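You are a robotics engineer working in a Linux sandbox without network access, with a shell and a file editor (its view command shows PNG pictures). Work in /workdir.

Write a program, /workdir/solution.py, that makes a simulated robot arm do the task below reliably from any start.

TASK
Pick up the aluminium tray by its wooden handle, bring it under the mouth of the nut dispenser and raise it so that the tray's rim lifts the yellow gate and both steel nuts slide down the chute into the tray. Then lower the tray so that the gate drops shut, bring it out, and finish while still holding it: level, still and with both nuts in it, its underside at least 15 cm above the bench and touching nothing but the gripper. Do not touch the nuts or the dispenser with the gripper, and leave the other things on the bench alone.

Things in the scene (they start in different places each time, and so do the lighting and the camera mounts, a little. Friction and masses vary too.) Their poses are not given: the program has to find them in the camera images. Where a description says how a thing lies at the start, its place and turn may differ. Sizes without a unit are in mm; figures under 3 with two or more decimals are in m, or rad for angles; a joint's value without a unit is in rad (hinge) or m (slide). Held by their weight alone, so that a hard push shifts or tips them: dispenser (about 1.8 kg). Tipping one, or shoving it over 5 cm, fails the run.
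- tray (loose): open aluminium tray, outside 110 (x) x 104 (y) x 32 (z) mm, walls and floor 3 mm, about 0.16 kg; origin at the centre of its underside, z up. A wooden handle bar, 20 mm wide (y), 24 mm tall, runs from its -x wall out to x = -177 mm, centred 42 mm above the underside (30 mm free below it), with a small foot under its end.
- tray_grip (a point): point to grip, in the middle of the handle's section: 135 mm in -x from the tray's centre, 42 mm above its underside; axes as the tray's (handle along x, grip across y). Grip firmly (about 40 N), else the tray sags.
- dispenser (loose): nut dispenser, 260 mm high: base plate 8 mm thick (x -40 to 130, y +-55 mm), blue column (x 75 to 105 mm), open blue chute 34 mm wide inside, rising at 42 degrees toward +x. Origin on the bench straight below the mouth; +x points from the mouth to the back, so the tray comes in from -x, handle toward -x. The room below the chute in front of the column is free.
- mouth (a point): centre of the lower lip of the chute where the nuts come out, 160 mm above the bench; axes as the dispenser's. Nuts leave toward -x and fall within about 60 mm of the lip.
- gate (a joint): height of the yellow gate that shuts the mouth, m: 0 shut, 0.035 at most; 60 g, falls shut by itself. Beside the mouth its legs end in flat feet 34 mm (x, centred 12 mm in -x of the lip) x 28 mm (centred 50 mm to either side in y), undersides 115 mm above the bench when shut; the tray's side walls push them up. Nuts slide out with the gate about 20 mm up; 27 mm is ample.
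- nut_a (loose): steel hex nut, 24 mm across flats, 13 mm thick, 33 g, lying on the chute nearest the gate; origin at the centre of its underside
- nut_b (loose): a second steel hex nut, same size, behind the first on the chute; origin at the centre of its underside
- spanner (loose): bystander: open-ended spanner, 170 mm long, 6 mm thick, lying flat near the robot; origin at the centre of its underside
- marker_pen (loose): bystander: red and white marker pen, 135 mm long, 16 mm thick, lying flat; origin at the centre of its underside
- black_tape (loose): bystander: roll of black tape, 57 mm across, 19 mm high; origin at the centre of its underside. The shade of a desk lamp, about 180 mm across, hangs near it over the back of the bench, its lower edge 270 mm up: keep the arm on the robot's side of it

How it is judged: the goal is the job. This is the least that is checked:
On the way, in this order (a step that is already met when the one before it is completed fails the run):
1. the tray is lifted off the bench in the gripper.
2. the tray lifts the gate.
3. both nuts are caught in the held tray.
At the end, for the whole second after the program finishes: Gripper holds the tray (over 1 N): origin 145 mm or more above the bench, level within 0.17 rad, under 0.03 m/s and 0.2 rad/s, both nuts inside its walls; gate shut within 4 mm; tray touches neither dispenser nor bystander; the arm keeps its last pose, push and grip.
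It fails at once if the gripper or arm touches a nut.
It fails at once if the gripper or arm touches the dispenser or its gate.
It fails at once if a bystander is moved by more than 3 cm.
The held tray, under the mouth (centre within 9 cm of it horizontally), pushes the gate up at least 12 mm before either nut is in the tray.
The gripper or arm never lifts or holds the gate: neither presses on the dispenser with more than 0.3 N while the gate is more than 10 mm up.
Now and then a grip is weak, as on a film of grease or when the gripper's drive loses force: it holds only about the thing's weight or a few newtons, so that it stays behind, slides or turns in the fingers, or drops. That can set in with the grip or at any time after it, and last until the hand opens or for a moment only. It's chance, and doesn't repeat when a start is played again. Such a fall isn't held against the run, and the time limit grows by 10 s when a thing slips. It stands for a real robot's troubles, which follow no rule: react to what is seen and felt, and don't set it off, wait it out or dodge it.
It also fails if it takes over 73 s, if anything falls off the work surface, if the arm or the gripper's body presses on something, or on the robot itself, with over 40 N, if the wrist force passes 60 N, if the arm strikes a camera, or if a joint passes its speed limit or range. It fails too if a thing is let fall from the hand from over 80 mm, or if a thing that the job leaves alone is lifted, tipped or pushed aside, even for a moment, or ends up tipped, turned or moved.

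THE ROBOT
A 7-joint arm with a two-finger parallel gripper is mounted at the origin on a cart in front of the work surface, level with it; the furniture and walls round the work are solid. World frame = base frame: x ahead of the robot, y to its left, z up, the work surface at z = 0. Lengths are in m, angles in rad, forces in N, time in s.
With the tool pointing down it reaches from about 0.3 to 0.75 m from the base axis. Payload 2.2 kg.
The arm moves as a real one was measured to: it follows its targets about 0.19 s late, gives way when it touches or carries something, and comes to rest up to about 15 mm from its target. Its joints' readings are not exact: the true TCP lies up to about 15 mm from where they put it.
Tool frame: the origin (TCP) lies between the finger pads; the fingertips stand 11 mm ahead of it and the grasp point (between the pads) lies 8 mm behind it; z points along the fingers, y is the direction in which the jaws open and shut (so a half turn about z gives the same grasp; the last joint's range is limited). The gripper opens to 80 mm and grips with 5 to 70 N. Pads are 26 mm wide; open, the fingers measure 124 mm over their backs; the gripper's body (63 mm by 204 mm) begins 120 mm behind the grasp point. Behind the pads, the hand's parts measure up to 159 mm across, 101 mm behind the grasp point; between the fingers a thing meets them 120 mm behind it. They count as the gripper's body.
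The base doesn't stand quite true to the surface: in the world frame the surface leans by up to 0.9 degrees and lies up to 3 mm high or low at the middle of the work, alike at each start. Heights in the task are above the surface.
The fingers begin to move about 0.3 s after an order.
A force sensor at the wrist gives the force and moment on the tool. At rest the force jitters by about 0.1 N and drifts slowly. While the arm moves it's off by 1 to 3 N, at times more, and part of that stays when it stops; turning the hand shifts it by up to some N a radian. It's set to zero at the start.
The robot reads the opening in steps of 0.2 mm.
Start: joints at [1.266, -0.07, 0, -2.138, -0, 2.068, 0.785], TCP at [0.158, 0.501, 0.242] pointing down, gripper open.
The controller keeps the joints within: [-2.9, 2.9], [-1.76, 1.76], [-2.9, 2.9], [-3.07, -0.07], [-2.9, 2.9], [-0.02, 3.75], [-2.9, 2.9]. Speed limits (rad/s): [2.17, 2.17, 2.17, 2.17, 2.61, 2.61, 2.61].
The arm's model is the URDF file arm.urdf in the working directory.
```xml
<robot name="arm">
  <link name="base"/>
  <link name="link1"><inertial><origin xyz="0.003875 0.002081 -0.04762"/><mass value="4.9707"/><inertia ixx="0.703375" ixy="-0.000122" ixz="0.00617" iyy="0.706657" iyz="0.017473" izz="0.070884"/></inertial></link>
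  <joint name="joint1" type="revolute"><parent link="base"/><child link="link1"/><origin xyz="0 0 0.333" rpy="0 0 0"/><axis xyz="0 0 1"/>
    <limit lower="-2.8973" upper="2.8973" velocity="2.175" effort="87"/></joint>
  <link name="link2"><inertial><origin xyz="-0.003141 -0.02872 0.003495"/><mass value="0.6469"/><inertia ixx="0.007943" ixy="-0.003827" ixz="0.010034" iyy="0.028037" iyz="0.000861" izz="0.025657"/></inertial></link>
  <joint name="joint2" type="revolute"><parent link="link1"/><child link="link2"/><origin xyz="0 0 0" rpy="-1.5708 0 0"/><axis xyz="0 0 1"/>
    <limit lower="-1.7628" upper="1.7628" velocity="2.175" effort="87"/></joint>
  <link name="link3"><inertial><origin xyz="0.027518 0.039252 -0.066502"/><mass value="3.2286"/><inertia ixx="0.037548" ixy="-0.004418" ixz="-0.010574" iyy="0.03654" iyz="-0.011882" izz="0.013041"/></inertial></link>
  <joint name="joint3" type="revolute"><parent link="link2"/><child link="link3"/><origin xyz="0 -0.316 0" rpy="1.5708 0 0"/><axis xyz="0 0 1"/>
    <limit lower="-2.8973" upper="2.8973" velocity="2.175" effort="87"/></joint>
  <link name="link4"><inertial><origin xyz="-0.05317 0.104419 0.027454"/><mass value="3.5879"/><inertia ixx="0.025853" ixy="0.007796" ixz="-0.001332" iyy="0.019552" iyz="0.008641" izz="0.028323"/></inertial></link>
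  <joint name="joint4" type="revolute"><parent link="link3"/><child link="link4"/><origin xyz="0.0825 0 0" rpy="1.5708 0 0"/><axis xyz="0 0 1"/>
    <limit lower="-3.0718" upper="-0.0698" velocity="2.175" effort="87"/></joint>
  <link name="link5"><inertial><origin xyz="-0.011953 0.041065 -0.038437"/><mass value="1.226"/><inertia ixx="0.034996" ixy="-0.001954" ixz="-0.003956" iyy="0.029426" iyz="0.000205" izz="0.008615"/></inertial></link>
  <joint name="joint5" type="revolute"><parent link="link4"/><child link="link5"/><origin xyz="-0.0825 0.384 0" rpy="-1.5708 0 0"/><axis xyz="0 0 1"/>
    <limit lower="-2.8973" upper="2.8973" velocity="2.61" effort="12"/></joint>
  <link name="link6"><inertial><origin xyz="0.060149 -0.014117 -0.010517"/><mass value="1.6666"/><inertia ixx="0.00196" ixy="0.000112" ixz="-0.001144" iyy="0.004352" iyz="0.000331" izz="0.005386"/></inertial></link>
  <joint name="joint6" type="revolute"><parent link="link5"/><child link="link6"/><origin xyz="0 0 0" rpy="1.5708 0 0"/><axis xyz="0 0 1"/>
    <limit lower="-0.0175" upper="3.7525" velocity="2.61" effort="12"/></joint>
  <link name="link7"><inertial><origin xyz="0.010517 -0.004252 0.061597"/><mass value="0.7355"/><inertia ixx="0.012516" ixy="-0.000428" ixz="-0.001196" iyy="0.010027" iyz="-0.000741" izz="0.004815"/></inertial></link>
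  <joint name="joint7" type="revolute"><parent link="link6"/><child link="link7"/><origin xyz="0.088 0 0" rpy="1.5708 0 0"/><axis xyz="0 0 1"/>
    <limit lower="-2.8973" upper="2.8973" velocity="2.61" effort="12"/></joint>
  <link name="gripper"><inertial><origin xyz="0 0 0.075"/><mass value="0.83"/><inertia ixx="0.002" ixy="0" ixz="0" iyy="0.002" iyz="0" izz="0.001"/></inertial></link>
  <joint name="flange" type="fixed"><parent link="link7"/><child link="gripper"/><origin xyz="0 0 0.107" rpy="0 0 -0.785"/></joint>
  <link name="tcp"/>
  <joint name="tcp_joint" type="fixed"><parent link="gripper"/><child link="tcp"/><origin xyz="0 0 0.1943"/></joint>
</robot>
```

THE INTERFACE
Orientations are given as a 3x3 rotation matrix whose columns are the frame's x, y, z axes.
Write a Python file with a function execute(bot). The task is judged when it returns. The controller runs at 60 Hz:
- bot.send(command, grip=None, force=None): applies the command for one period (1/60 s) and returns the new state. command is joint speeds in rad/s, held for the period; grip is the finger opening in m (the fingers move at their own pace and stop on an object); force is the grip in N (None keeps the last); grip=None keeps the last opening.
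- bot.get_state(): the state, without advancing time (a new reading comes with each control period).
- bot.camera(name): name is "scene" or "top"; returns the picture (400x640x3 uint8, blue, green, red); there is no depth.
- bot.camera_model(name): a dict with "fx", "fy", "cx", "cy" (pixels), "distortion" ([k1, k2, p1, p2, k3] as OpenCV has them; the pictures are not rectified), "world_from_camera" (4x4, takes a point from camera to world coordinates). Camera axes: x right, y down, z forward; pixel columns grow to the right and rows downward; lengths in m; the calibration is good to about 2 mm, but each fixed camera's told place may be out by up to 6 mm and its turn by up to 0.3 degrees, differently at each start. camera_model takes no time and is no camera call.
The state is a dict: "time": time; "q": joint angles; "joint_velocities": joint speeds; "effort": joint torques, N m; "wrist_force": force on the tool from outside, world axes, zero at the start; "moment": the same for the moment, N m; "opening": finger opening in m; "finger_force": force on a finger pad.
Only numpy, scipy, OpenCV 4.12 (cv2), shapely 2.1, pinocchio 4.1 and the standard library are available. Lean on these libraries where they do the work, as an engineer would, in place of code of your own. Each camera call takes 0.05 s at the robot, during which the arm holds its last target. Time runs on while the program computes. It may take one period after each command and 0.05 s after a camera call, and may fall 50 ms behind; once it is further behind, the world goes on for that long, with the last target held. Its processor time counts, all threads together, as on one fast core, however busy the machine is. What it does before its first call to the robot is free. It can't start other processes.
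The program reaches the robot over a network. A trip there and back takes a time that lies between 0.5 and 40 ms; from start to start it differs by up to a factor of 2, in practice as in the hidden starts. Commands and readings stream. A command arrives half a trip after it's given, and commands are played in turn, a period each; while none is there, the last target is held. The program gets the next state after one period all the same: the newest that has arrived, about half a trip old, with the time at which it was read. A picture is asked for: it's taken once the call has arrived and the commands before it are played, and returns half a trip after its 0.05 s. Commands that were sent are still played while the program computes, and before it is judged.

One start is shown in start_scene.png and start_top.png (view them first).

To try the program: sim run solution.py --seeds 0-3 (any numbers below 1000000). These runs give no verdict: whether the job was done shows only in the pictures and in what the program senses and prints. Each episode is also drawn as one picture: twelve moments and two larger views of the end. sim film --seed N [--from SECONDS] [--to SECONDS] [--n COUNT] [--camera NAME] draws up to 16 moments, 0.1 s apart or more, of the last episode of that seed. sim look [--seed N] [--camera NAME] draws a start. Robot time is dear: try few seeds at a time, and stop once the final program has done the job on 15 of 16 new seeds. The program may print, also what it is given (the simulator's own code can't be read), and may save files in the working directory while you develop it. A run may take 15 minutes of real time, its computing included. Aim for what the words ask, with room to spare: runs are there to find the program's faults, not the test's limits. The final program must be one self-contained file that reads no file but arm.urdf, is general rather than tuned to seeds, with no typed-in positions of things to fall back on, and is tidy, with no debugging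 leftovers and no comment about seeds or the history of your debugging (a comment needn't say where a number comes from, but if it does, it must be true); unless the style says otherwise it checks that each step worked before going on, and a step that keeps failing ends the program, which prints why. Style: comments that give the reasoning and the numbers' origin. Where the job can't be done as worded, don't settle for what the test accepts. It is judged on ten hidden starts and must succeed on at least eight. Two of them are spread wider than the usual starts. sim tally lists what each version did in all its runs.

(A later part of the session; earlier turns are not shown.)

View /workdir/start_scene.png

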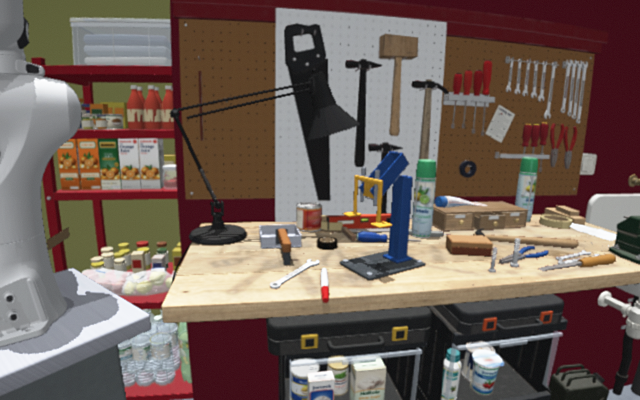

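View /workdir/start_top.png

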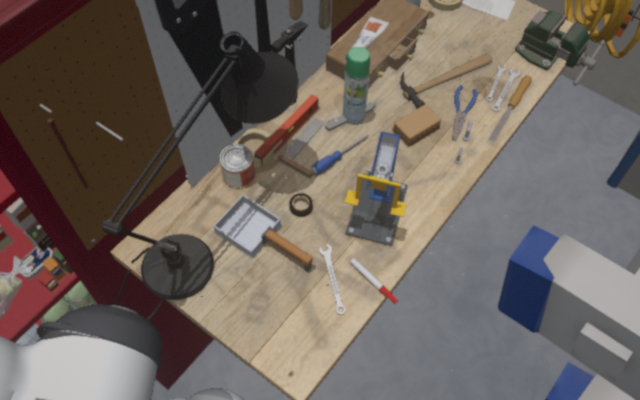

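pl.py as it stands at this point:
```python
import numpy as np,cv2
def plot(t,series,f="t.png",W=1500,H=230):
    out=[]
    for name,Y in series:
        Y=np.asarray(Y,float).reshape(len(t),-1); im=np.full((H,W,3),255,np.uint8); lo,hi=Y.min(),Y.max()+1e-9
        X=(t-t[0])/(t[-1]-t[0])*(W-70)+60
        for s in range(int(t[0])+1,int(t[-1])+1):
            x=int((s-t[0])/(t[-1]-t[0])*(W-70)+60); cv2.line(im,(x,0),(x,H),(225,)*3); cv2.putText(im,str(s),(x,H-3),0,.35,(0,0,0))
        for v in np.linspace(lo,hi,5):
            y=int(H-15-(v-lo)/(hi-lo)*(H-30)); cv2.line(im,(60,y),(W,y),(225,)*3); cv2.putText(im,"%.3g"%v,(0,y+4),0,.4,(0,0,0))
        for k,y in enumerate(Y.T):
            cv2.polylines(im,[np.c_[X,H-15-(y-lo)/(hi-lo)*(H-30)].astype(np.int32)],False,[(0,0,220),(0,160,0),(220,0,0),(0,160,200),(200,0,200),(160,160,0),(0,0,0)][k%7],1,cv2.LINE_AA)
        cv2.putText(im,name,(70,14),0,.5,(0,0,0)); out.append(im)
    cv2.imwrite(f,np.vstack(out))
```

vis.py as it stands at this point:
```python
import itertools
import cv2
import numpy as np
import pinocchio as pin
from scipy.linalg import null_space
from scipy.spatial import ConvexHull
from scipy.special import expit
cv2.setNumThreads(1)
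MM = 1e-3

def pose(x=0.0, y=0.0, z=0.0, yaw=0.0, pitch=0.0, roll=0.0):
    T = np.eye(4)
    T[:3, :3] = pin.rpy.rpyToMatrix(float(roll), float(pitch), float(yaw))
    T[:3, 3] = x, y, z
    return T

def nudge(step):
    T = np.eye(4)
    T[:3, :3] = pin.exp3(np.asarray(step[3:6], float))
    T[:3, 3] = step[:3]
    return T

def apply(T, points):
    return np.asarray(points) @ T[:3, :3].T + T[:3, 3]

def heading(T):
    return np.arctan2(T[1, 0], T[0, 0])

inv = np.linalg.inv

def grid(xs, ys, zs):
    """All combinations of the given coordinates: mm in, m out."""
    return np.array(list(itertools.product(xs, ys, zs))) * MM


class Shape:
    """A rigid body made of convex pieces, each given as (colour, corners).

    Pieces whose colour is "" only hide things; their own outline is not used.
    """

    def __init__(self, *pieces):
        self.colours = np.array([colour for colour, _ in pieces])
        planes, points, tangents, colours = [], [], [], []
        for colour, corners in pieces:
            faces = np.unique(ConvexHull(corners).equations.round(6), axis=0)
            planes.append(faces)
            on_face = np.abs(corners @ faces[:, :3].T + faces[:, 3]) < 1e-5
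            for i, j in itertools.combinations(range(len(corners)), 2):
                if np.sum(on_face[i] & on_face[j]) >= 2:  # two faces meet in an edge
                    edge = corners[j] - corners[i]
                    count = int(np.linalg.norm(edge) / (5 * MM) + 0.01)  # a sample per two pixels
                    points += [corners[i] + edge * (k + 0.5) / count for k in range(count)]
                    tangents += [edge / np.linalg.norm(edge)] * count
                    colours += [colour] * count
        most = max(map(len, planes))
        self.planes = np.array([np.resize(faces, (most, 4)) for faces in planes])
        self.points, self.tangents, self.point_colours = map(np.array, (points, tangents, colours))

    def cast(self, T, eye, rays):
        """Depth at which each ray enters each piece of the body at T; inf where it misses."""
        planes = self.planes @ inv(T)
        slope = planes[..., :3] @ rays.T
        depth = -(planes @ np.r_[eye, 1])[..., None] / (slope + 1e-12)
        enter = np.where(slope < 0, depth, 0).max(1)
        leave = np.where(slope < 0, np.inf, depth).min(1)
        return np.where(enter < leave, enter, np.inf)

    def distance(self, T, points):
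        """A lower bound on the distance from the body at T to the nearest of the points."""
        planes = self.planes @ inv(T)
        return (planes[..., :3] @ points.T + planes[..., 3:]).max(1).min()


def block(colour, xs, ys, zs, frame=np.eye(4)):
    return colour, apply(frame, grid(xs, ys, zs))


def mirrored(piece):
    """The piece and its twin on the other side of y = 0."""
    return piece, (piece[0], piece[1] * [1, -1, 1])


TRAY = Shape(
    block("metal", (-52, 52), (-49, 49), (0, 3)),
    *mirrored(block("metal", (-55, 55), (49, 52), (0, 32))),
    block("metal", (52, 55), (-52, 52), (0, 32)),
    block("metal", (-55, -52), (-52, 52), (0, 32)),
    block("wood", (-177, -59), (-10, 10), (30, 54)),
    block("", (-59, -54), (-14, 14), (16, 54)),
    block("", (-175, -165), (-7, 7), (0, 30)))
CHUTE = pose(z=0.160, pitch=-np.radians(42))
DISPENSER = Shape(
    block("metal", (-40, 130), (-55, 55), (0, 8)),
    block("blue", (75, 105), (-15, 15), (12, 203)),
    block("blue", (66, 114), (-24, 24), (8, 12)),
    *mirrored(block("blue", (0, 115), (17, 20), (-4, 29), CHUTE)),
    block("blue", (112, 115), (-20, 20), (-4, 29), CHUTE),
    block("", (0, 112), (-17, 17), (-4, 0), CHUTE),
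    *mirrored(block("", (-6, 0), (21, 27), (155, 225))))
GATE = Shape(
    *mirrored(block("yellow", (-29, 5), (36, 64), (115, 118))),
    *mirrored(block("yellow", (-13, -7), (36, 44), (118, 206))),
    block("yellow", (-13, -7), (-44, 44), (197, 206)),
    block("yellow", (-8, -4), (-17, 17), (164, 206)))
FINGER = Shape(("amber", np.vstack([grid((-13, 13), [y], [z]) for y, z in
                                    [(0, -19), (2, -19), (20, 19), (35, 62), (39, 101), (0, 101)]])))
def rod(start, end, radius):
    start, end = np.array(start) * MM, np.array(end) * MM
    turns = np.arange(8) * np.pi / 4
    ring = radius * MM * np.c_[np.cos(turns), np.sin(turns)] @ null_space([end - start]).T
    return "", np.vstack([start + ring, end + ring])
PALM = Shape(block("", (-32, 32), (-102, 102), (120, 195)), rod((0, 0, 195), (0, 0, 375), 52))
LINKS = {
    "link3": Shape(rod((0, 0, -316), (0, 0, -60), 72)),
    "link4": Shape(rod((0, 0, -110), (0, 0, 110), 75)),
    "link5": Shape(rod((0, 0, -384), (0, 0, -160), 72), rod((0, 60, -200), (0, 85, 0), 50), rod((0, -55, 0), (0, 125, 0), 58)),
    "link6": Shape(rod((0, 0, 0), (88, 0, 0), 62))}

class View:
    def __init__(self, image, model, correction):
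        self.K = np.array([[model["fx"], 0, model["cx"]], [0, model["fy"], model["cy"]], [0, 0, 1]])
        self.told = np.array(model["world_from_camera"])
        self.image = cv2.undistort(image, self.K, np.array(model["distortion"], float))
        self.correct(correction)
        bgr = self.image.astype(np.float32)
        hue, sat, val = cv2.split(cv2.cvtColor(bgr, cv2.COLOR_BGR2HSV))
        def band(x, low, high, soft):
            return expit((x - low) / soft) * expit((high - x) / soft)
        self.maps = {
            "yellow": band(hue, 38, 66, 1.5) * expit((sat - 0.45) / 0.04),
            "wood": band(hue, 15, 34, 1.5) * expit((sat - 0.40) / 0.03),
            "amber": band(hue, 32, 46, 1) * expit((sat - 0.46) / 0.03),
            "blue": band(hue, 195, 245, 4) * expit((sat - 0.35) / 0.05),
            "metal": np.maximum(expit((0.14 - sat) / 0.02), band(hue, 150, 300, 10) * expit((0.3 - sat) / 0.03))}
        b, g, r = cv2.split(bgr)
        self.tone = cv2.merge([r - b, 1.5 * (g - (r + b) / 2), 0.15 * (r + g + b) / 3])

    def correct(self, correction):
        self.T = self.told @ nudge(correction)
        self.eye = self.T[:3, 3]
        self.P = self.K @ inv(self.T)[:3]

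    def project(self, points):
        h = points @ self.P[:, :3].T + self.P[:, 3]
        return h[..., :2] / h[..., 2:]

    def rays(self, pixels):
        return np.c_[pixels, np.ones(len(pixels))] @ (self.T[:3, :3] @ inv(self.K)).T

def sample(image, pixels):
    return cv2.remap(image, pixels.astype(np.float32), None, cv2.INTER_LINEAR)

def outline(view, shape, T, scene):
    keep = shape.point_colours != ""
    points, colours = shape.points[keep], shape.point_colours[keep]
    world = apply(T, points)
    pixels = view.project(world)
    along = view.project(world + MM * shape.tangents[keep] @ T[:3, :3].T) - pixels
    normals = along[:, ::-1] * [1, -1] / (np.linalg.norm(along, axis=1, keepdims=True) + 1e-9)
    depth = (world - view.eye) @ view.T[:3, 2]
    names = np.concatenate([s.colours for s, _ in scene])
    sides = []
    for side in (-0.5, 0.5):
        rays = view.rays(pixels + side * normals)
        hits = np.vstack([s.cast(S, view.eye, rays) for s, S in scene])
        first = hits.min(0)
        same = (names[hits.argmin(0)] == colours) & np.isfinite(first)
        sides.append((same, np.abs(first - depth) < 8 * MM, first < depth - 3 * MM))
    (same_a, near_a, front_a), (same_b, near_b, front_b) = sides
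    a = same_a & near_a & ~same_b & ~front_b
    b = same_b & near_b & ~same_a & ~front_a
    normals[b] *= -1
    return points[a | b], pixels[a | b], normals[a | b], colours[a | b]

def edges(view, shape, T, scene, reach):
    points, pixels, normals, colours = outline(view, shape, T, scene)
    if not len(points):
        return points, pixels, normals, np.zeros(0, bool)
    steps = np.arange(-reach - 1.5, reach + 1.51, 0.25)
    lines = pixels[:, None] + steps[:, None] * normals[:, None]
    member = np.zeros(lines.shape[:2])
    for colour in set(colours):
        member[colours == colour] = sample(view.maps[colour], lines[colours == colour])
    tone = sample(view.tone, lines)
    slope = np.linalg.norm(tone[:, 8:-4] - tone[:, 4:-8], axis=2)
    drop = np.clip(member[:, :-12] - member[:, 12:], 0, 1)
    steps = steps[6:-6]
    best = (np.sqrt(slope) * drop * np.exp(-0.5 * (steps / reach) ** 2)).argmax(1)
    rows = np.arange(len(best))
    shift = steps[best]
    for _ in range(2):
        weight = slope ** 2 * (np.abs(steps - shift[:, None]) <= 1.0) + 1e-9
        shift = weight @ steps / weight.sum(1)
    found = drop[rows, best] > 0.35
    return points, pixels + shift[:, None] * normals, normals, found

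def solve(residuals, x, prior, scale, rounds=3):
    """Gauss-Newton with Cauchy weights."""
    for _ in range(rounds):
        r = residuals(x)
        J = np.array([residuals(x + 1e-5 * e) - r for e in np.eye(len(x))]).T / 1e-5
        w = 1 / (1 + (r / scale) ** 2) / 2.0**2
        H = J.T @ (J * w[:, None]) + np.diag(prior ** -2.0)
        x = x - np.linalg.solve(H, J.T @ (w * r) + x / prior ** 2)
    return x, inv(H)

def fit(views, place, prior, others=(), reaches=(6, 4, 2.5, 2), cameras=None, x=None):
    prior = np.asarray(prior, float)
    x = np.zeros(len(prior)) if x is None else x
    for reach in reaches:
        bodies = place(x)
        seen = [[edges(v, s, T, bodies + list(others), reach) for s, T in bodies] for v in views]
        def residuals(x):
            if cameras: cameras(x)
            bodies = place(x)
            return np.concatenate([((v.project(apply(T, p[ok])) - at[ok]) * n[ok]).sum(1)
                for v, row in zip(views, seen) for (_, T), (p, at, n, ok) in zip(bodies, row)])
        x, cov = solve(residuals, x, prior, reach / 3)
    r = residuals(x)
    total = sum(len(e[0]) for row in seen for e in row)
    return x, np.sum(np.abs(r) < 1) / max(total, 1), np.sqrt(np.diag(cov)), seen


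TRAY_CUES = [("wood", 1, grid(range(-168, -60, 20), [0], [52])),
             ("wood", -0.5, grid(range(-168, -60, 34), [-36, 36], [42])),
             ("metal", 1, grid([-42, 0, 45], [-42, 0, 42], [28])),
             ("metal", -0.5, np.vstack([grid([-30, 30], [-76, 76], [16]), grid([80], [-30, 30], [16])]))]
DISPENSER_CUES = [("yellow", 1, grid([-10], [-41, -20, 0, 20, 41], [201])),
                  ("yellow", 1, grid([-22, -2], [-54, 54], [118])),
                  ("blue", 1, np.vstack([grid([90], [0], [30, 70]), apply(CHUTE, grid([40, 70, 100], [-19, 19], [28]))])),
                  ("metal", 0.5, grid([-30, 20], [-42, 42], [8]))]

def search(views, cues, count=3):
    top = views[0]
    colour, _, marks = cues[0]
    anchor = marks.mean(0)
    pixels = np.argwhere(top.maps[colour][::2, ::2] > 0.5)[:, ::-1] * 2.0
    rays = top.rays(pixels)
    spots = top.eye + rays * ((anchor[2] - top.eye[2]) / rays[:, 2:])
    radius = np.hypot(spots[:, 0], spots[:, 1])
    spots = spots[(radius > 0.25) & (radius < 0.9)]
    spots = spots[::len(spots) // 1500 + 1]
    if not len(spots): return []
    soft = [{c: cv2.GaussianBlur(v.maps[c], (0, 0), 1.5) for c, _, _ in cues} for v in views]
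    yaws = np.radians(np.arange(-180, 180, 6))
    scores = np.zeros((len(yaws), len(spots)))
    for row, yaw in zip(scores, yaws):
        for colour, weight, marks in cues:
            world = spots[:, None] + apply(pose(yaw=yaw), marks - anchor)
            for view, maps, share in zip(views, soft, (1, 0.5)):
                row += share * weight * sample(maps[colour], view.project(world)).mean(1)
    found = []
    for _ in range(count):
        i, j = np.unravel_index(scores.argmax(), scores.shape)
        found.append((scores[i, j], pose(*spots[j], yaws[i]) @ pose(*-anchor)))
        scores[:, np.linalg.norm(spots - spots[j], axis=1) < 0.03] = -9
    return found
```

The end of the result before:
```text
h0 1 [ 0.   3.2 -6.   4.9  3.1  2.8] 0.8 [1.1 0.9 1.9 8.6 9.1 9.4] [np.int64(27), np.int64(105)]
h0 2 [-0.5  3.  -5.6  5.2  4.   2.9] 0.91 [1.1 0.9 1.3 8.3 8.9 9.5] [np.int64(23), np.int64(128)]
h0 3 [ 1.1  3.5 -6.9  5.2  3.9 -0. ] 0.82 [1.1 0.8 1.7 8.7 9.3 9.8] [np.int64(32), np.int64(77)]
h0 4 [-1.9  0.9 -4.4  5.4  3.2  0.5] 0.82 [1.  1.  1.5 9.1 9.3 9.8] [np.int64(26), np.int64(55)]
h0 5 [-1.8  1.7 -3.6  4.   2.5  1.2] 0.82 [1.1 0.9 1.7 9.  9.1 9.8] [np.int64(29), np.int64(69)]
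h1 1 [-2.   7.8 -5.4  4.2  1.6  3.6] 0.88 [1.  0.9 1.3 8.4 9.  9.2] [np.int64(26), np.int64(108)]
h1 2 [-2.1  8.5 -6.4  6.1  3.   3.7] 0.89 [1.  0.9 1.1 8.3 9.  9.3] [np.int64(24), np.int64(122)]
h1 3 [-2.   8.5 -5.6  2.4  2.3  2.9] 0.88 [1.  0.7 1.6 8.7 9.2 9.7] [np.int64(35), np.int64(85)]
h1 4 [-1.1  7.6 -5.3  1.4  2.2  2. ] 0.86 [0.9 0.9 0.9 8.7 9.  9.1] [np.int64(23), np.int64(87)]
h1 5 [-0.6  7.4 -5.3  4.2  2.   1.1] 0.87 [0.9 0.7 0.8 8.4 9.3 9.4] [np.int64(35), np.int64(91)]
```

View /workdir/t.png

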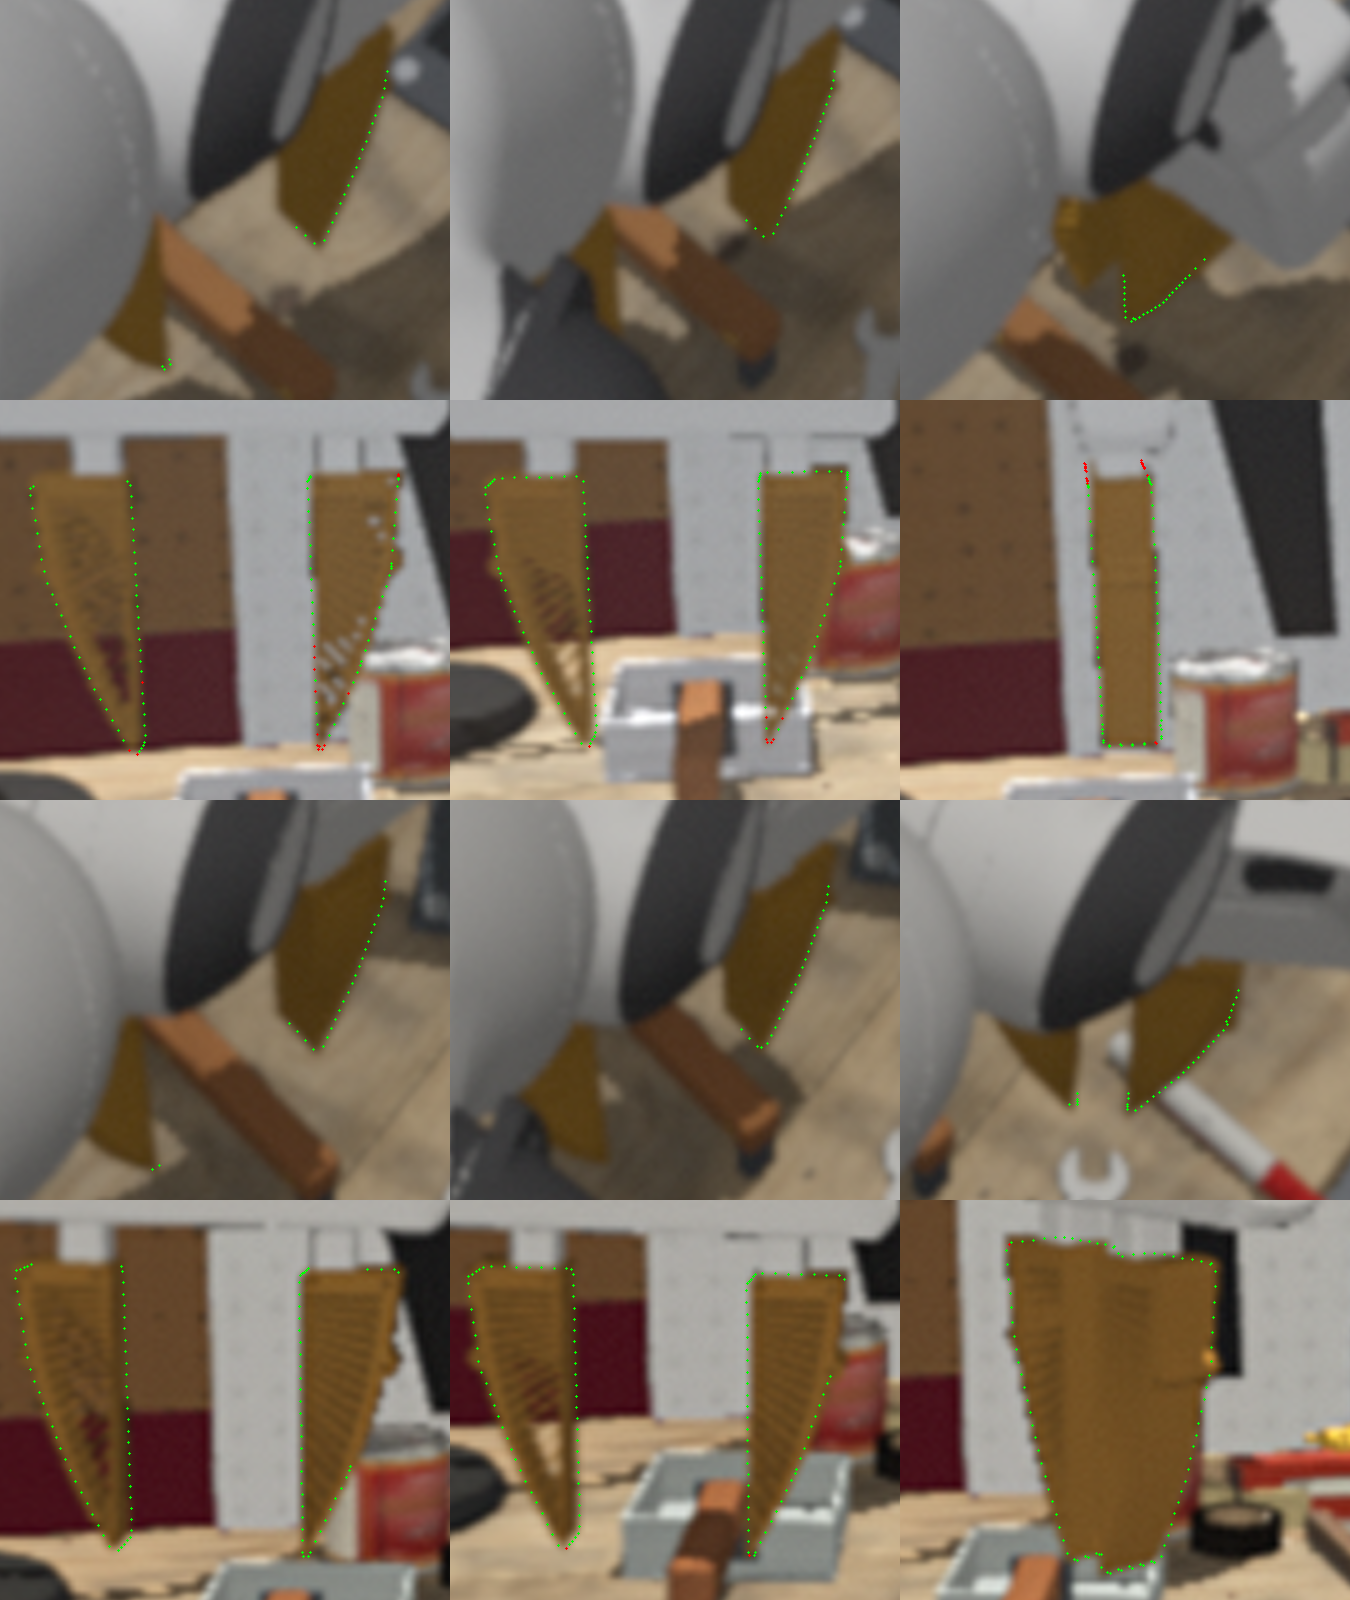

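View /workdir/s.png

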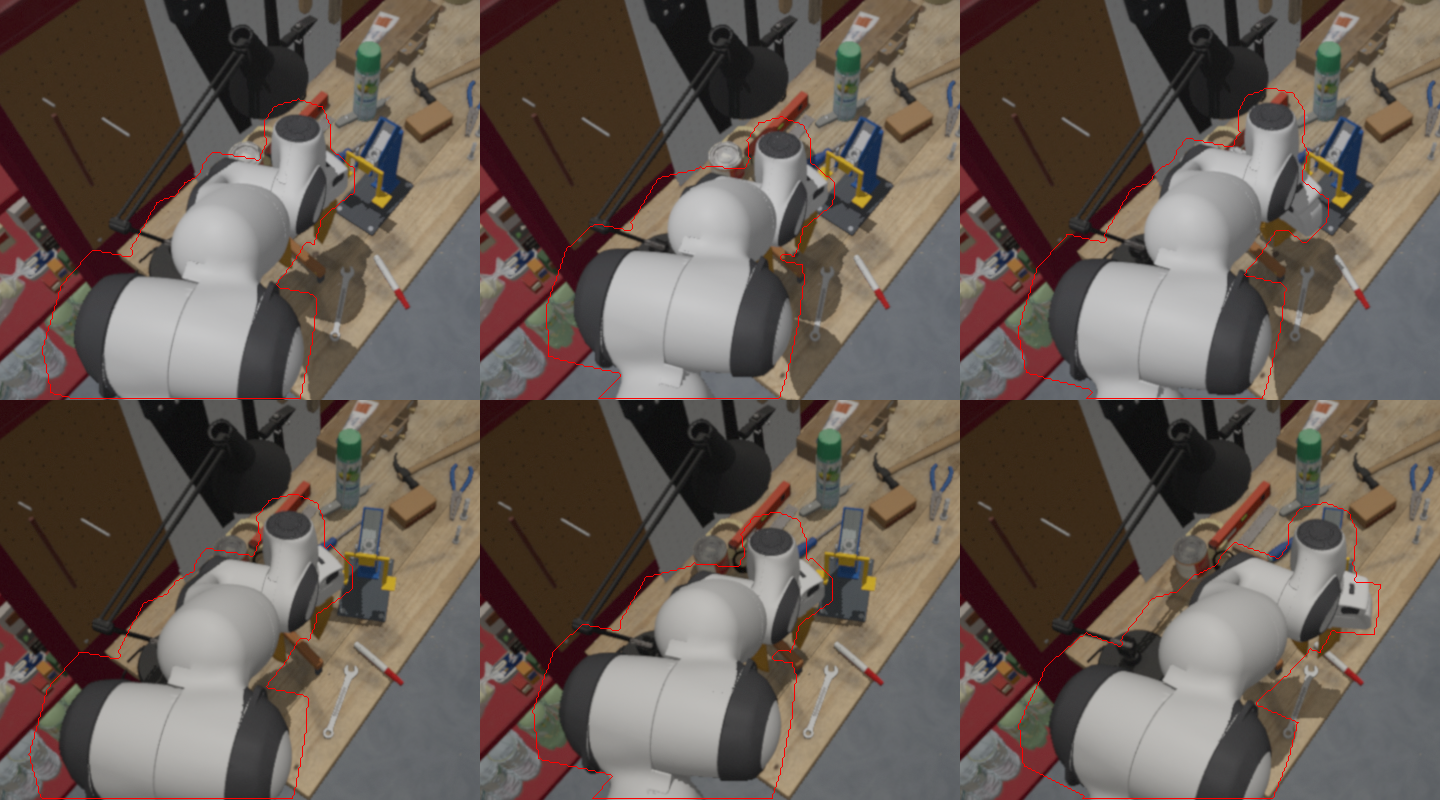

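```bash
cd /workdir; sed -i 's/rod((0, 0, 195), (0, 0, 375), 52)/rod((0, 0, 195), (0, 0, 350), 48)/; s/rod((0, 0, -110), (0, 0, 110), 75)/rod((0, 0, -105), (0, 0, 105), 66)/; s/rod((0, 0, -384), (0, 0, -160), 72)/rod((0, 0, -384), (0, 0, -190), 64)/; s/rod((0, -55, 0), (0, 125, 0), 58)/rod((0, -50, 0), (0, 125, 0), 52)/; s/rod((0, 0, 0), (88, 0, 0), 62)/rod((0, 0, 0), (88, 0, 0), 55)/' vis.py
cat > job.py <<'E'

DT = 1 / 60
LAG = 12
TCP_TO_HAND = pose(z=-0.008, roll=np.pi)
FRICTION = np.array([0.5, 0.6, 0.0, 0.5, 0.0, 0.4, 0.33])
JOINT_STIFFNESS = np.diag([40, 30, 45, 25, 35, 25, 10])
HAND_STIFFNESS = np.diag([390] * 3 + [15] * 3)

class Failure(Exception): pass
class Slip(Exception): pass

def blend(A, B, s, turn_power=1):
    T = nudge(np.r_[0, 0, 0, pin.log3(B[:3, :3] @ A[:3, :3].T) * s ** turn_power]) @ A
    T[:3, 3] = A[:3, 3] + s * (B[:3, 3] - A[:3, 3])
    return T

def ease(duration):
    s = np.linspace(0, 1, int(duration / DT) + 1)[1:]
    return s ** 3 * (10 - 15 * s + 6 * s * s)

class Arm:
    def __init__(self, bot):
        self.bot = bot
        self.model = pin.buildModelFromUrdf("arm.urdf")
        self.data = self.model.createData()
        self.tcp = self.model.getFrameId("tcp")
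        self.states = deque([bot.get_state()], maxlen=60)
        self.target = np.array(self.state["q"])
        self.plan = deque([self.target], maxlen=LAG + 1)
        self.trim = np.zeros(7)
        self.direction = np.zeros(7)
        self.error = np.zeros(6)

    @property
    def state(self):
        return self.states[-1]

    def mean(self, key, newest=0, count=12):
        return np.mean([s[key] for s in list(self.states)[::-1][newest:newest + count]], axis=0)

    def hand(self, q=None, error=None):
        error = self.error if error is None else error
        pin.framesForwardKinematics(self.model, self.data, np.asarray(self.state["q"] if q is None else q))
        T = self.data.oMf[self.tcp].homogeneous @ TCP_TO_HAND
        T[:3, :3] = pin.exp3(error[3:]) @ T[:3, :3]
        T[:3, 3] += error[:3]
        return T

    def links(self):
        palm = self.hand()
        return [(PALM, palm)] + [(shape, self.data.oMf[self.model.getFrameId(name)].homogeneous) for name, shape in LINKS.items()]

    def jacobian(self, q, frame):
        return pin.computeFrameJacobian(self.model, self.data, q, self.model.getFrameId(frame), pin.LOCAL_WORLD_ALIGNED)

    def ik(self, T, q, rounds=2):
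        for _ in range(rounds):
            now = self.hand(q)
            miss = np.r_[T[:3, 3] - now[:3, 3], pin.log3(T[:3, :3] @ now[:3, :3].T)]
            J = self.jacobian(q, "tcp") * [1, 1, 0, 1, 1, 1, 1]
            q = q + J.T @ np.linalg.solve(J @ J.T + 1e-5 * np.eye(6), miss)
        return q

    def step(self, q, trim=True, **grip):
        speed = (q - self.plan[-1]) / DT
        self.plan.append(q)
        self.direction = np.clip(self.direction + np.clip(speed * DT / 0.002, -0.25, 0.25), -1, 1)
        J = self.jacobian(q, "gripper")
        friction = np.linalg.solve(JOINT_STIFFNESS + J.T @ HAND_STIFFNESS @ J, FRICTION * self.direction)
        if trim:
            gain = 3.0 / (1 + (np.abs(q - self.plan[0]).max() / 0.04) ** 2)
            self.trim = np.clip(self.trim + gain * DT * (self.plan[0] - self.state["q"]), -0.05, 0.05)
        command = np.clip((q + friction + self.trim - self.target) / DT, -1.7, 1.7)
        self.target = self.target + command * DT
        self.states.append(self.bot.send(command, **grip))

    def hold(self, duration, **grip):
        for _ in range(round(duration / DT)):
            self.step(self.plan[-1], trim=False, **grip)

    def settle(self, limit=0.8):
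        q = self.plan[-1]
        far = [0.135, 0, 0]
        goal = self.hand(q)
        for tick in range(LAG + round(limit / DT)):
            self.step(q)
            now = self.hand()
            miss = max(np.linalg.norm(apply(now, p) - apply(goal, p)) for p in ([0, 0, 0], far))
            if tick > LAG and miss < 1.5 * MM:
                break
        self.hold(0.15)

    def swing(self, goal):
        start = self.plan[-1]
        for s in ease(0.5 + 1.3 * np.abs(goal - start).max()):
            self.step(start + s * (goal - start))

    def move(self, goal, speed, turn_power=1, watch=None):
        start = self.hand(self.plan[-1])
        turn = np.linalg.norm(pin.log3(goal[:3, :3] @ start[:3, :3].T))
        duration = 0.4 + max(np.linalg.norm(goal[:3, 3] - start[:3, 3]) / speed, 0.17 * turn * np.sqrt(turn_power) / speed)
        for s in ease(duration):
            self.step(self.ik(blend(start, goal, s, turn_power), self.plan[-1]))
            if watch and watch():
                return False
        return True

GRIP = pose(-0.135, 0, 0.042)
CAMERAS = ("top", "scene")

class Job:
    def __init__(self, bot):
        self.bot, self.arm = bot, Arm(bot)
        self.models = [bot.camera_model(n) for n in CAMERAS]
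        self.corrections = np.zeros((2, 6))
        self.seat = np.zeros(3)

    def look(self):
        images = [self.bot.camera(n) for n in CAMERAS]
        return [View(*a) for a in zip(images, self.models, self.corrections)]

    def survey(self):
        views = self.look()
        T, D = search(views, TRAY_CUES)[0][1], search(views, DISPENSER_CUES)[0][1]
        def place(x):
            E = D @ pose(x[3], x[4], 0, x[5])
            return [(TRAY, T @ pose(x[0], x[1], 0, x[2])), (DISPENSER, E), (GATE, E)]
        def cams(x):
            for v, c in zip(views, x[6:].reshape(2, 6)): v.correct(c)
        x, q, _, _ = fit(views, place, [.02, .02, .2] * 2 + ([.004] * 3 + [.003] * 3) * 2, cameras=cams, reaches=(7, 5, 3, 2, 2))
        self.corrections = x[6:].reshape(2, 6)
        (_, self.tray), (_, self.dispenser), _ = place(x)
        print("survey", q, self.tray[:2, 3], heading(self.tray), self.dispenser[:2, 3], heading(self.dispenser))

    def fingers(self, hand):
        half = self.arm.state["opening"] / 2
        return [(FINGER, hand @ pose(y=half)), (FINGER, hand @ pose(y=-half, yaw=np.pi))]

    def held(self, hand, seat):
        return hand @ pose(seat[0], 0, seat[1], pitch=seat[2]) @ inv(GRIP)

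    def find_hand(self):
        views = self.look()
        others = self.arm.links() + [(TRAY, self.tray), (DISPENSER, self.dispenser), (GATE, self.dispenser)]
        x, q, sd, _ = fit(views, lambda x: self.fingers(self.arm.hand(error=self.arm.error + x)), [.008] * 3 + [.01] * 3, others, reaches=(8, 5, 3, 2))
        self.arm.error = self.arm.error + x
        print("%.1f hand" % self.arm.state["time"], q, self.arm.error * 1000, (inv(self.tray @ GRIP) @ self.arm.hand())[:3, 3] * 1000)

    def track(self, tag):
        views = self.look()
        D = self.dispenser
        links = self.arm.links()
        best = max((fit(views, lambda x: [(GATE, D @ pose(z=z + x[0]))], [.01], links + [(DISPENSER, D)], reaches=(4, 2))[:2] + (z,) for z in (0, .014, .028)), key=lambda r: r[1])
        self.gate = best[0][0] + best[2]
        def place(x):
            hand = self.arm.hand(error=self.arm.error + x[:6])
            return self.fingers(hand) + [(TRAY, self.held(hand, self.seat + x[6:]))]
        x, q, sd, _ = fit(views, place, [.003] * 3 + [.006] * 3 + [.003, .003, .05], links + [(DISPENSER, D), (GATE, D @ pose(z=self.gate))], reaches=(5, 3, 2))
        self.arm.error = self.arm.error + x[:6]
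        self.seat = self.seat + x[6:]
        self.tray = self.held(self.arm.hand(), self.seat)
        R = inv(D) @ self.tray
        print("%.1f" % self.arm.state["time"], tag, "q %.2f" % q, self.arm.error * 1000, "seat", self.seat * 1000, "tray", R[:3, 3] * 1000, pin.rpy.matrixToRpy(R[:3, :3]) * 1000, "gate %.1f %.2f" % (self.gate * 1000, best[1]), "sd", sd[:3] * 1000)

    def carry(self, tray, speed, tag, **k):
        self.arm.move(tray @ inv(self.held(np.eye(4), self.seat)), speed, **k)
        self.arm.settle()
        self.track(tag)

    def run(self):
        arm = self.arm
        self.survey()
        grasp = self.tray @ GRIP
        bearing = arm.plan[-1][0]
        arm.move(pose(yaw=bearing) @ pose(0.34, 0, 0.30), 0.25)
        arm.swing(np.r_[np.arctan2(grasp[1, 3], grasp[0, 3]), arm.plan[-1][1:]])
        arm.hold(DT, grip=0.064)
        arm.move(pose(z=0.06) @ grasp, 0.15)
        arm.settle(0.3)
        self.find_hand()
        arm.move(pose(z=0.04) @ grasp, 0.08)
        arm.move(grasp, 0.06)
        arm.settle()
        self.find_hand()
        arm.hold(1.2, grip=0.0, force=45)
        print(arm.state["opening"], arm.state["finger_force"])
        self.track("closed")
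        T0 = self.tray
        self.carry(pose(z=0.02) @ T0, 0.05, "lift")
        self.carry(pose(z=0.065) @ T0, 0.06, "lift2")
        D = self.dispenser
        self.carry(D @ pose(-0.125, 0, 0.068), 0.12, "stage")
        self.carry(D @ pose(-0.025, 0, 0.070), 0.08, "under")
        self.carry(D @ pose(-0.025, 0, 0.093), 0.04, "touch")
        arm.hold(0.5)
        self.carry(D @ pose(-0.025, 0, 0.110), 0.025, "open")
        arm.hold(1)
        self.carry(D @ pose(-0.025, 0, 0.070), 0.04, "lower")
        arm.hold(0.5)
        self.carry(D @ pose(-0.125, 0, 0.070), 0.08, "out")
        self.carry(D @ pose(-0.125, 0, 0.168), 0.08, "up")

def execute(bot):
    np.set_printoptions(precision=1, suppress=True, linewidth=200)
    Job(bot).run()
E
cat > rec.py <<'E'

import pickle, traceback
_execute = execute
class Rec:
    def __init__(s, bot): s.b=bot; s.log=[]; s.shots=[]; s.camera_model=bot.camera_model; s.get_state=bot.get_state; s.job=None
    def send(s, c, **k):
        st=s.b.send(c, **k); s.log.append((st, s.job.arm.plan[-1], s.job.arm.trim)); return st
    def camera(s, n):
        im=s.b.camera(n); j=s.job
        s.shots.append((n, im, j.arm.state, {k:v for k,v in vars(j).items() if isinstance(v,(np.ndarray,float,int))}, j.arm.error)); return im
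def execute(bot):
    np.set_printoptions(precision=1, suppress=True, linewidth=200)
    r=Rec(bot); init=Job.__init__
    def hook(self,b): init(self,b); r.job=self
    Job.__init__=hook
    try: _execute(r)
    except Exception: print(traceback.format_exc())
    M={n:bot.camera_model(n) for n in("top","scene")}
    f="data/r%d.pkl"%int(abs(M["top"]["world_from_camera"][0,3])*1e9)
    pickle.dump((M,r.shots,r.log),open(f,"wb"));print("FILE",f)
E
cat > go.sh <<'E'
sim run dev.py --seeds $1 | tee o.txt;  awk '/^seed/{s=$2; sub(":","",s)} /FILE/{print "mv",$2,"data/run" s ".pkl"}' o.txt | sh
E
(echo "from collections import deque"; cat vis.py job.py rec.py) > dev.py; sh go.sh 0-1
```

```text
seed 0: ran (36.0 s, 1.25 s of it while the program computed)
  peaks (forces smoothed over 0.04 s; joint_speed as a share of its limit): {'wrist_N': 3.33, 'joint_speed': 0.54}
  printed:
    survey 0.8928571428571429 [ 0.6 -0.1] 0.6729059865431967 [ 0.6 -0.3] -0.7933949500230628
    7.0 hand 0.8181818181818182 [ 0.2  3.2 -5.2  5.1  2.8  1.3] [ 5.2 -2.9 51.5]
    9.4 hand 0.835820895522388 [-0.5  2.9 -6.2  7.8  5.4  2.5] [ 0.1 -0.8 -1.2]
    0.017750000000000002 44.99987304210663
    10.7 closed q 0.86 [-1.1  3.1 -6.4  9.9  6.9  2.8] seat [ 0.3 -0.2 -4.9] tray [-174.2  140.4   -0.1] [   0.3   -9.4 1467. ] gate 0.1 0.91 sd [1.  0.8 1.2]
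    12.7 lift q 0.82 [-1.   3.6 -6.2 11.5  8.7  3.3] seat [ 0.6 -0.   8.7] tray [-175.7  139.9   18.4] [   6.9    8.2 1468.4] gate 0.1 0.91 sd [0.9 0.7 1. ]
    15.2 lift2 q 0.72 [-0.4  3.7 -6.3 13.3 10.   5.1] seat [0.8 0.2 7.2] tray [-176.7  140.    66. ] [   4.9  -10.7 1469.2] gate 0.1 0.92 sd [0.9 0.7 1. ]
    18.4 stage q 0.84 [-1.9  1.9 -5.5 15.1  8.9  3.9] seat [0.7 0.7 0.8] tray [-125.7   -3.5   70.8] [ 3.  -5.5 -6.9] gate 0.1 0.92 sd [0.7 0.8 1.3]
    21.3 under q 0.76 [-1.8  2.9 -5.3 15.5  8.4  4.3] seat [ 0.8  0.6 12.6] tray [-23.6   1.1  66.4] [-4.3 13.2  2.2] gate 0.0 0.90 sd [0.9 0.7 1.2]
    22.9 touch q 0.72 [-1.3  3.2 -4.8 16.8  8.2  4.9] seat [ 1.2 -0.2 69.2] tray [-28.6   0.2  85.2] [ 1.4 58.3  2.1] gate 9.2 0.89 sd [0.9 0.7 1.2]
    25.8 open q 0.80 [-1.1  3.2 -5.4 17.7  8.7  4.1] seat [  0.9  -1.5 162.6] tray [-30.8  -0.3  96.9] [ 0.1 92.  -0.9] gate 15.0 0.91 sd [0.9 0.7 1.2]
    28.7 lower q 0.73 [-1.1  2.9 -5.6 17.8  8.3  4. ] seat [  0.8  -1.1 170.2] tray [-24.6  -0.1  68.5] [ 0.4  7.2 -0.1] gate 0.1 0.91 sd [1.1 0.9 1.3]
    32.2 out q 0.81 [-2.4  0.4 -4.9 19.3  7.6  2.9] seat [  0.6  -1.2 163.6] tray [-126.5   -4.1   73.5] [ 4.  -9.6 -1. ] gate 0.1 0.91 sd [0.9 0.9 1.2]
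    34.4 up q 0.39 [-1.4  0.8 -3.3 19.5  8.5  3.9] seat [ -0.7  -1.1 158.2] tray [-125.7    1.6  171.2] [-0.2 -3.7  1.6] gate 0.1 0.88 sd [0.9 0.9 1. ]
    FILE data/r147429047.pkl
seed 1: ran (37.28 s, 1.11 s of it while the program computed)
  peaks (forces smoothed over 0.04 s; joint_speed as a share of its limit): {'wrist_N': 3.42, 'joint_speed': 0.54}
  printed:
    survey 0.9121996303142329 [ 0.6 -0.1] 0.555203221360118 [ 0.6 -0.3] -0.3395348545145635
    7.0 hand 0.8333333333333334 [-2.   8.1 -5.5  7.1  3.1  2.2] [ 6.7  2.3 51.4]
    9.4 hand 0.8742138364779874 [-2.   8.7 -7.1 10.8  5.5  4.7] [ 1.4 -0.9 -1.2]
    0.017750000000000002 44.985918402671814
    10.7 closed q 0.86 [-2.4  9.  -7.9 12.4  6.4  6.1] seat [  0.3  -1.4 -13.5] tray [-73.9 207.5  -0.6] [ -2.  -20.2 904.2] gate 0.1 0.94 sd [1.  0.8 1.1]
    12.7 lift q 0.88 [-2.5  9.1 -7.7 13.   6.8  7.3] seat [  0.3  -2.5 -10.4] tray [-75.7 207.5  18. ] [  3.9 -12.7 905.2] gate -0.3 0.93 sd [0.9 0.7 1. ]
    15.2 lift2 q 0.81 [-1.9  8.7 -6.8 14.1  7.1  8.9] seat [  0.8  -3.1 -11.3] tray [-74.2 207.   65.2] [ -2.3 -17.9 905.4] gate -0.3 0.93 sd [0.9 0.6 0.9]
    18.2 stage q 0.82 [-1.4  8.2 -5.5 14.9  7.1  9.8] seat [-0.2 -2.  -6.2] tray [-126.4   -0.3   72. ] [-0.1  3.1 -5.9] gate -0.3 0.94 sd [0.7 0.7 0.9]
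    21.2 under q 0.91 [-1.4  8.2 -5.2 16.1  6.7  9.6] seat [-0.5 -1.1 -0.8] tray [-21.9  -0.9  69.5] [ 0.2  7.4 -0.7] gate -0.2 0.94 sd [0.8 0.5 0.8]
    23.5 touch q 0.76 [-1.3  8.1 -5.7 16.8  7.1 10.1] seat [-0.9 -1.8 22.7] tray [-28.9   0.   88.8] [-1.8 25.  -1.2] gate 7.8 0.96 sd [0.8 0.6 0.9]
    26.4 open q 0.72 [-1.1  8.1 -6.3 19.   7.9 10.2] seat [ -0.5  -1.8 100.5] tray [-27.7   0.8 100.4] [ 2.9 78.4  3.3] gate 20.5 0.93 sd [0.8 0.6 1. ]
    29.4 lower q 0.87 [-1.   8.1 -6.2 19.2  8.   9.9] seat [-0.7 -1.  96.3] tray [-25.   -1.   71.3] [-0.1 -4.9 -1.5] gate -0.1 0.91 sd [0.9 0.7 1. ]
    32.9 out q 0.87 [-1.2  8.3 -5.8 19.2  7.5  8.4] seat [-0.6 -1.2 96.1] tray [-128.     1.1   72.5] [-1.7 -5.5 -1.2] gate 0.1 0.94 sd [0.8 0.8 1.1]
    35.8 up q 0.46 [-0.8  7.9 -5.6 19.2  7.6  8. ] seat [-1.  -2.2 94.6] tray [-124.4    0.4  169. ] [ 3.4 -1.9 -1.5] gate -0.1 0.85 sd [0.7 0.7 0.9]
    FILE data/r147632194.pkl
seed 0 drawn, picture: /workdir/pics/film_18_0.png
seed 1 drawn, picture: /workdir/pics/film_18_1.png
2 run
```

```bash
cd /workdir; cat > sig.py <<'E'
import pickle,sys,numpy as np
from pl import plot
exec(open("dev.py").read())
class B: 
    def get_state(s): return {"q":np.zeros(7)}
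arm=Arm(B())
M,sh,log=pickle.load(open(f"data/run{sys.argv[1]}.pkl","rb"))
log=[l for l in log if float(sys.argv[2])<l[0]["time"]<float(sys.argv[3])]
t=np.array([l[0]["time"] for l in log]);g=lambda k:np.array([l[0][k] for l in log])
H=np.array([arm.hand(q) for q in g("q")]);P=np.array([arm.hand(log[max(i-12,0)][1]) for i in range(len(log))])
loc=lambda v:np.einsum("nij,ni->nj",H[:,:3,:3],v)
E=inv(P)@H
plot(t,[("z",H[:,2,3]),("err mm",E[:,:3,3]*1000),("rot err",[pin.log3(e[:3,:3]) for e in E]),("F",loc(g("wrist_force"))),("M",loc(g("moment"))),("ff/open",np.c_[g("finger_force"),g("opening")*1000])])
E
python3 sig.py 0 9 40
```

View /workdir/t.png

View /workdir/pics/film_18_1.png

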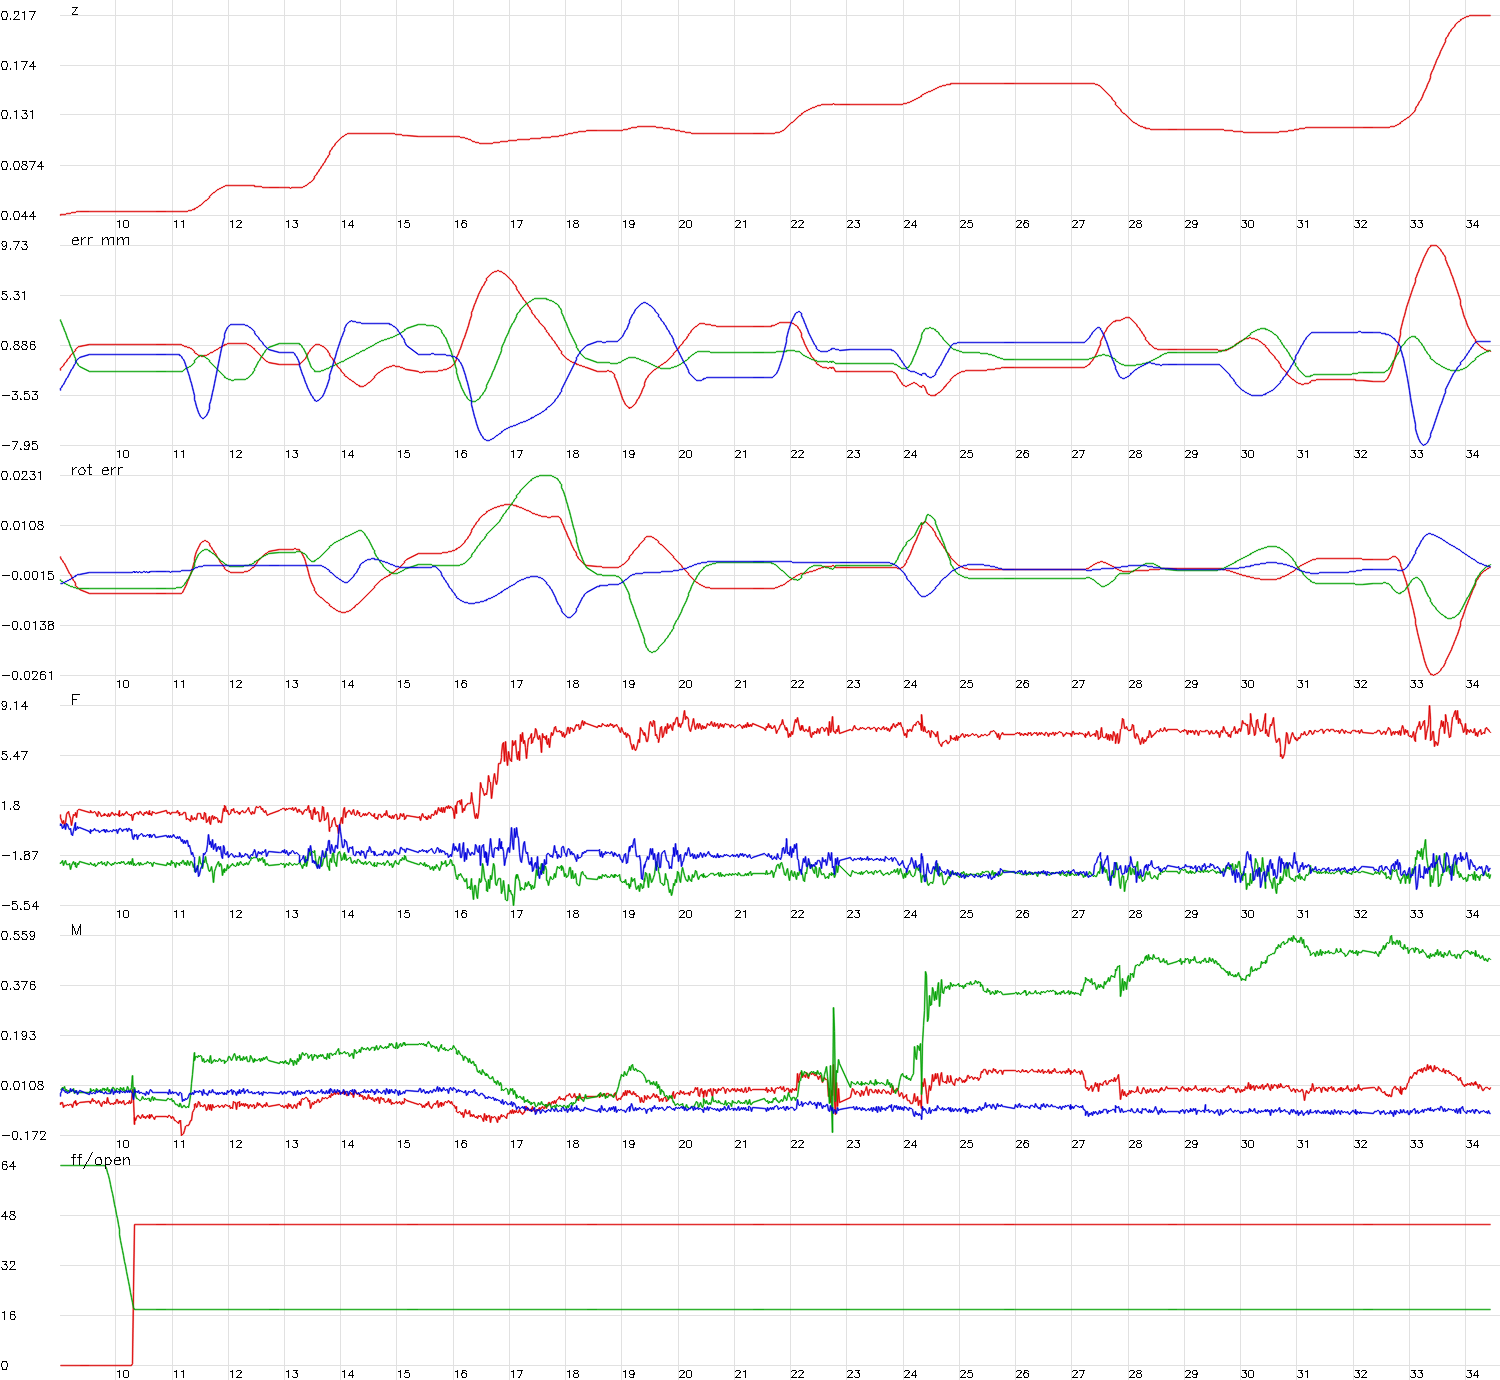

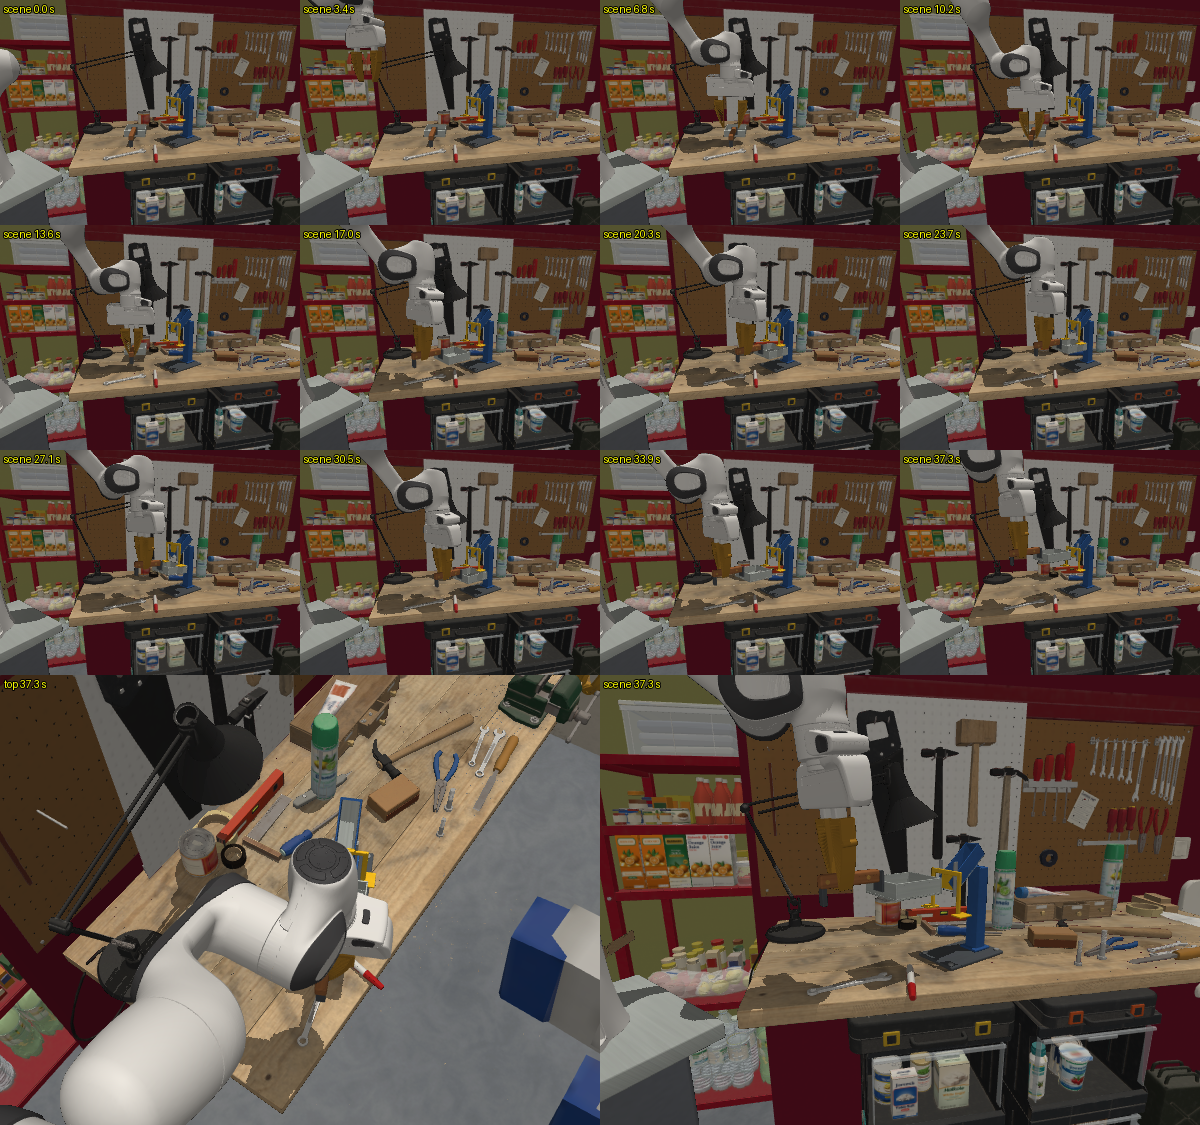

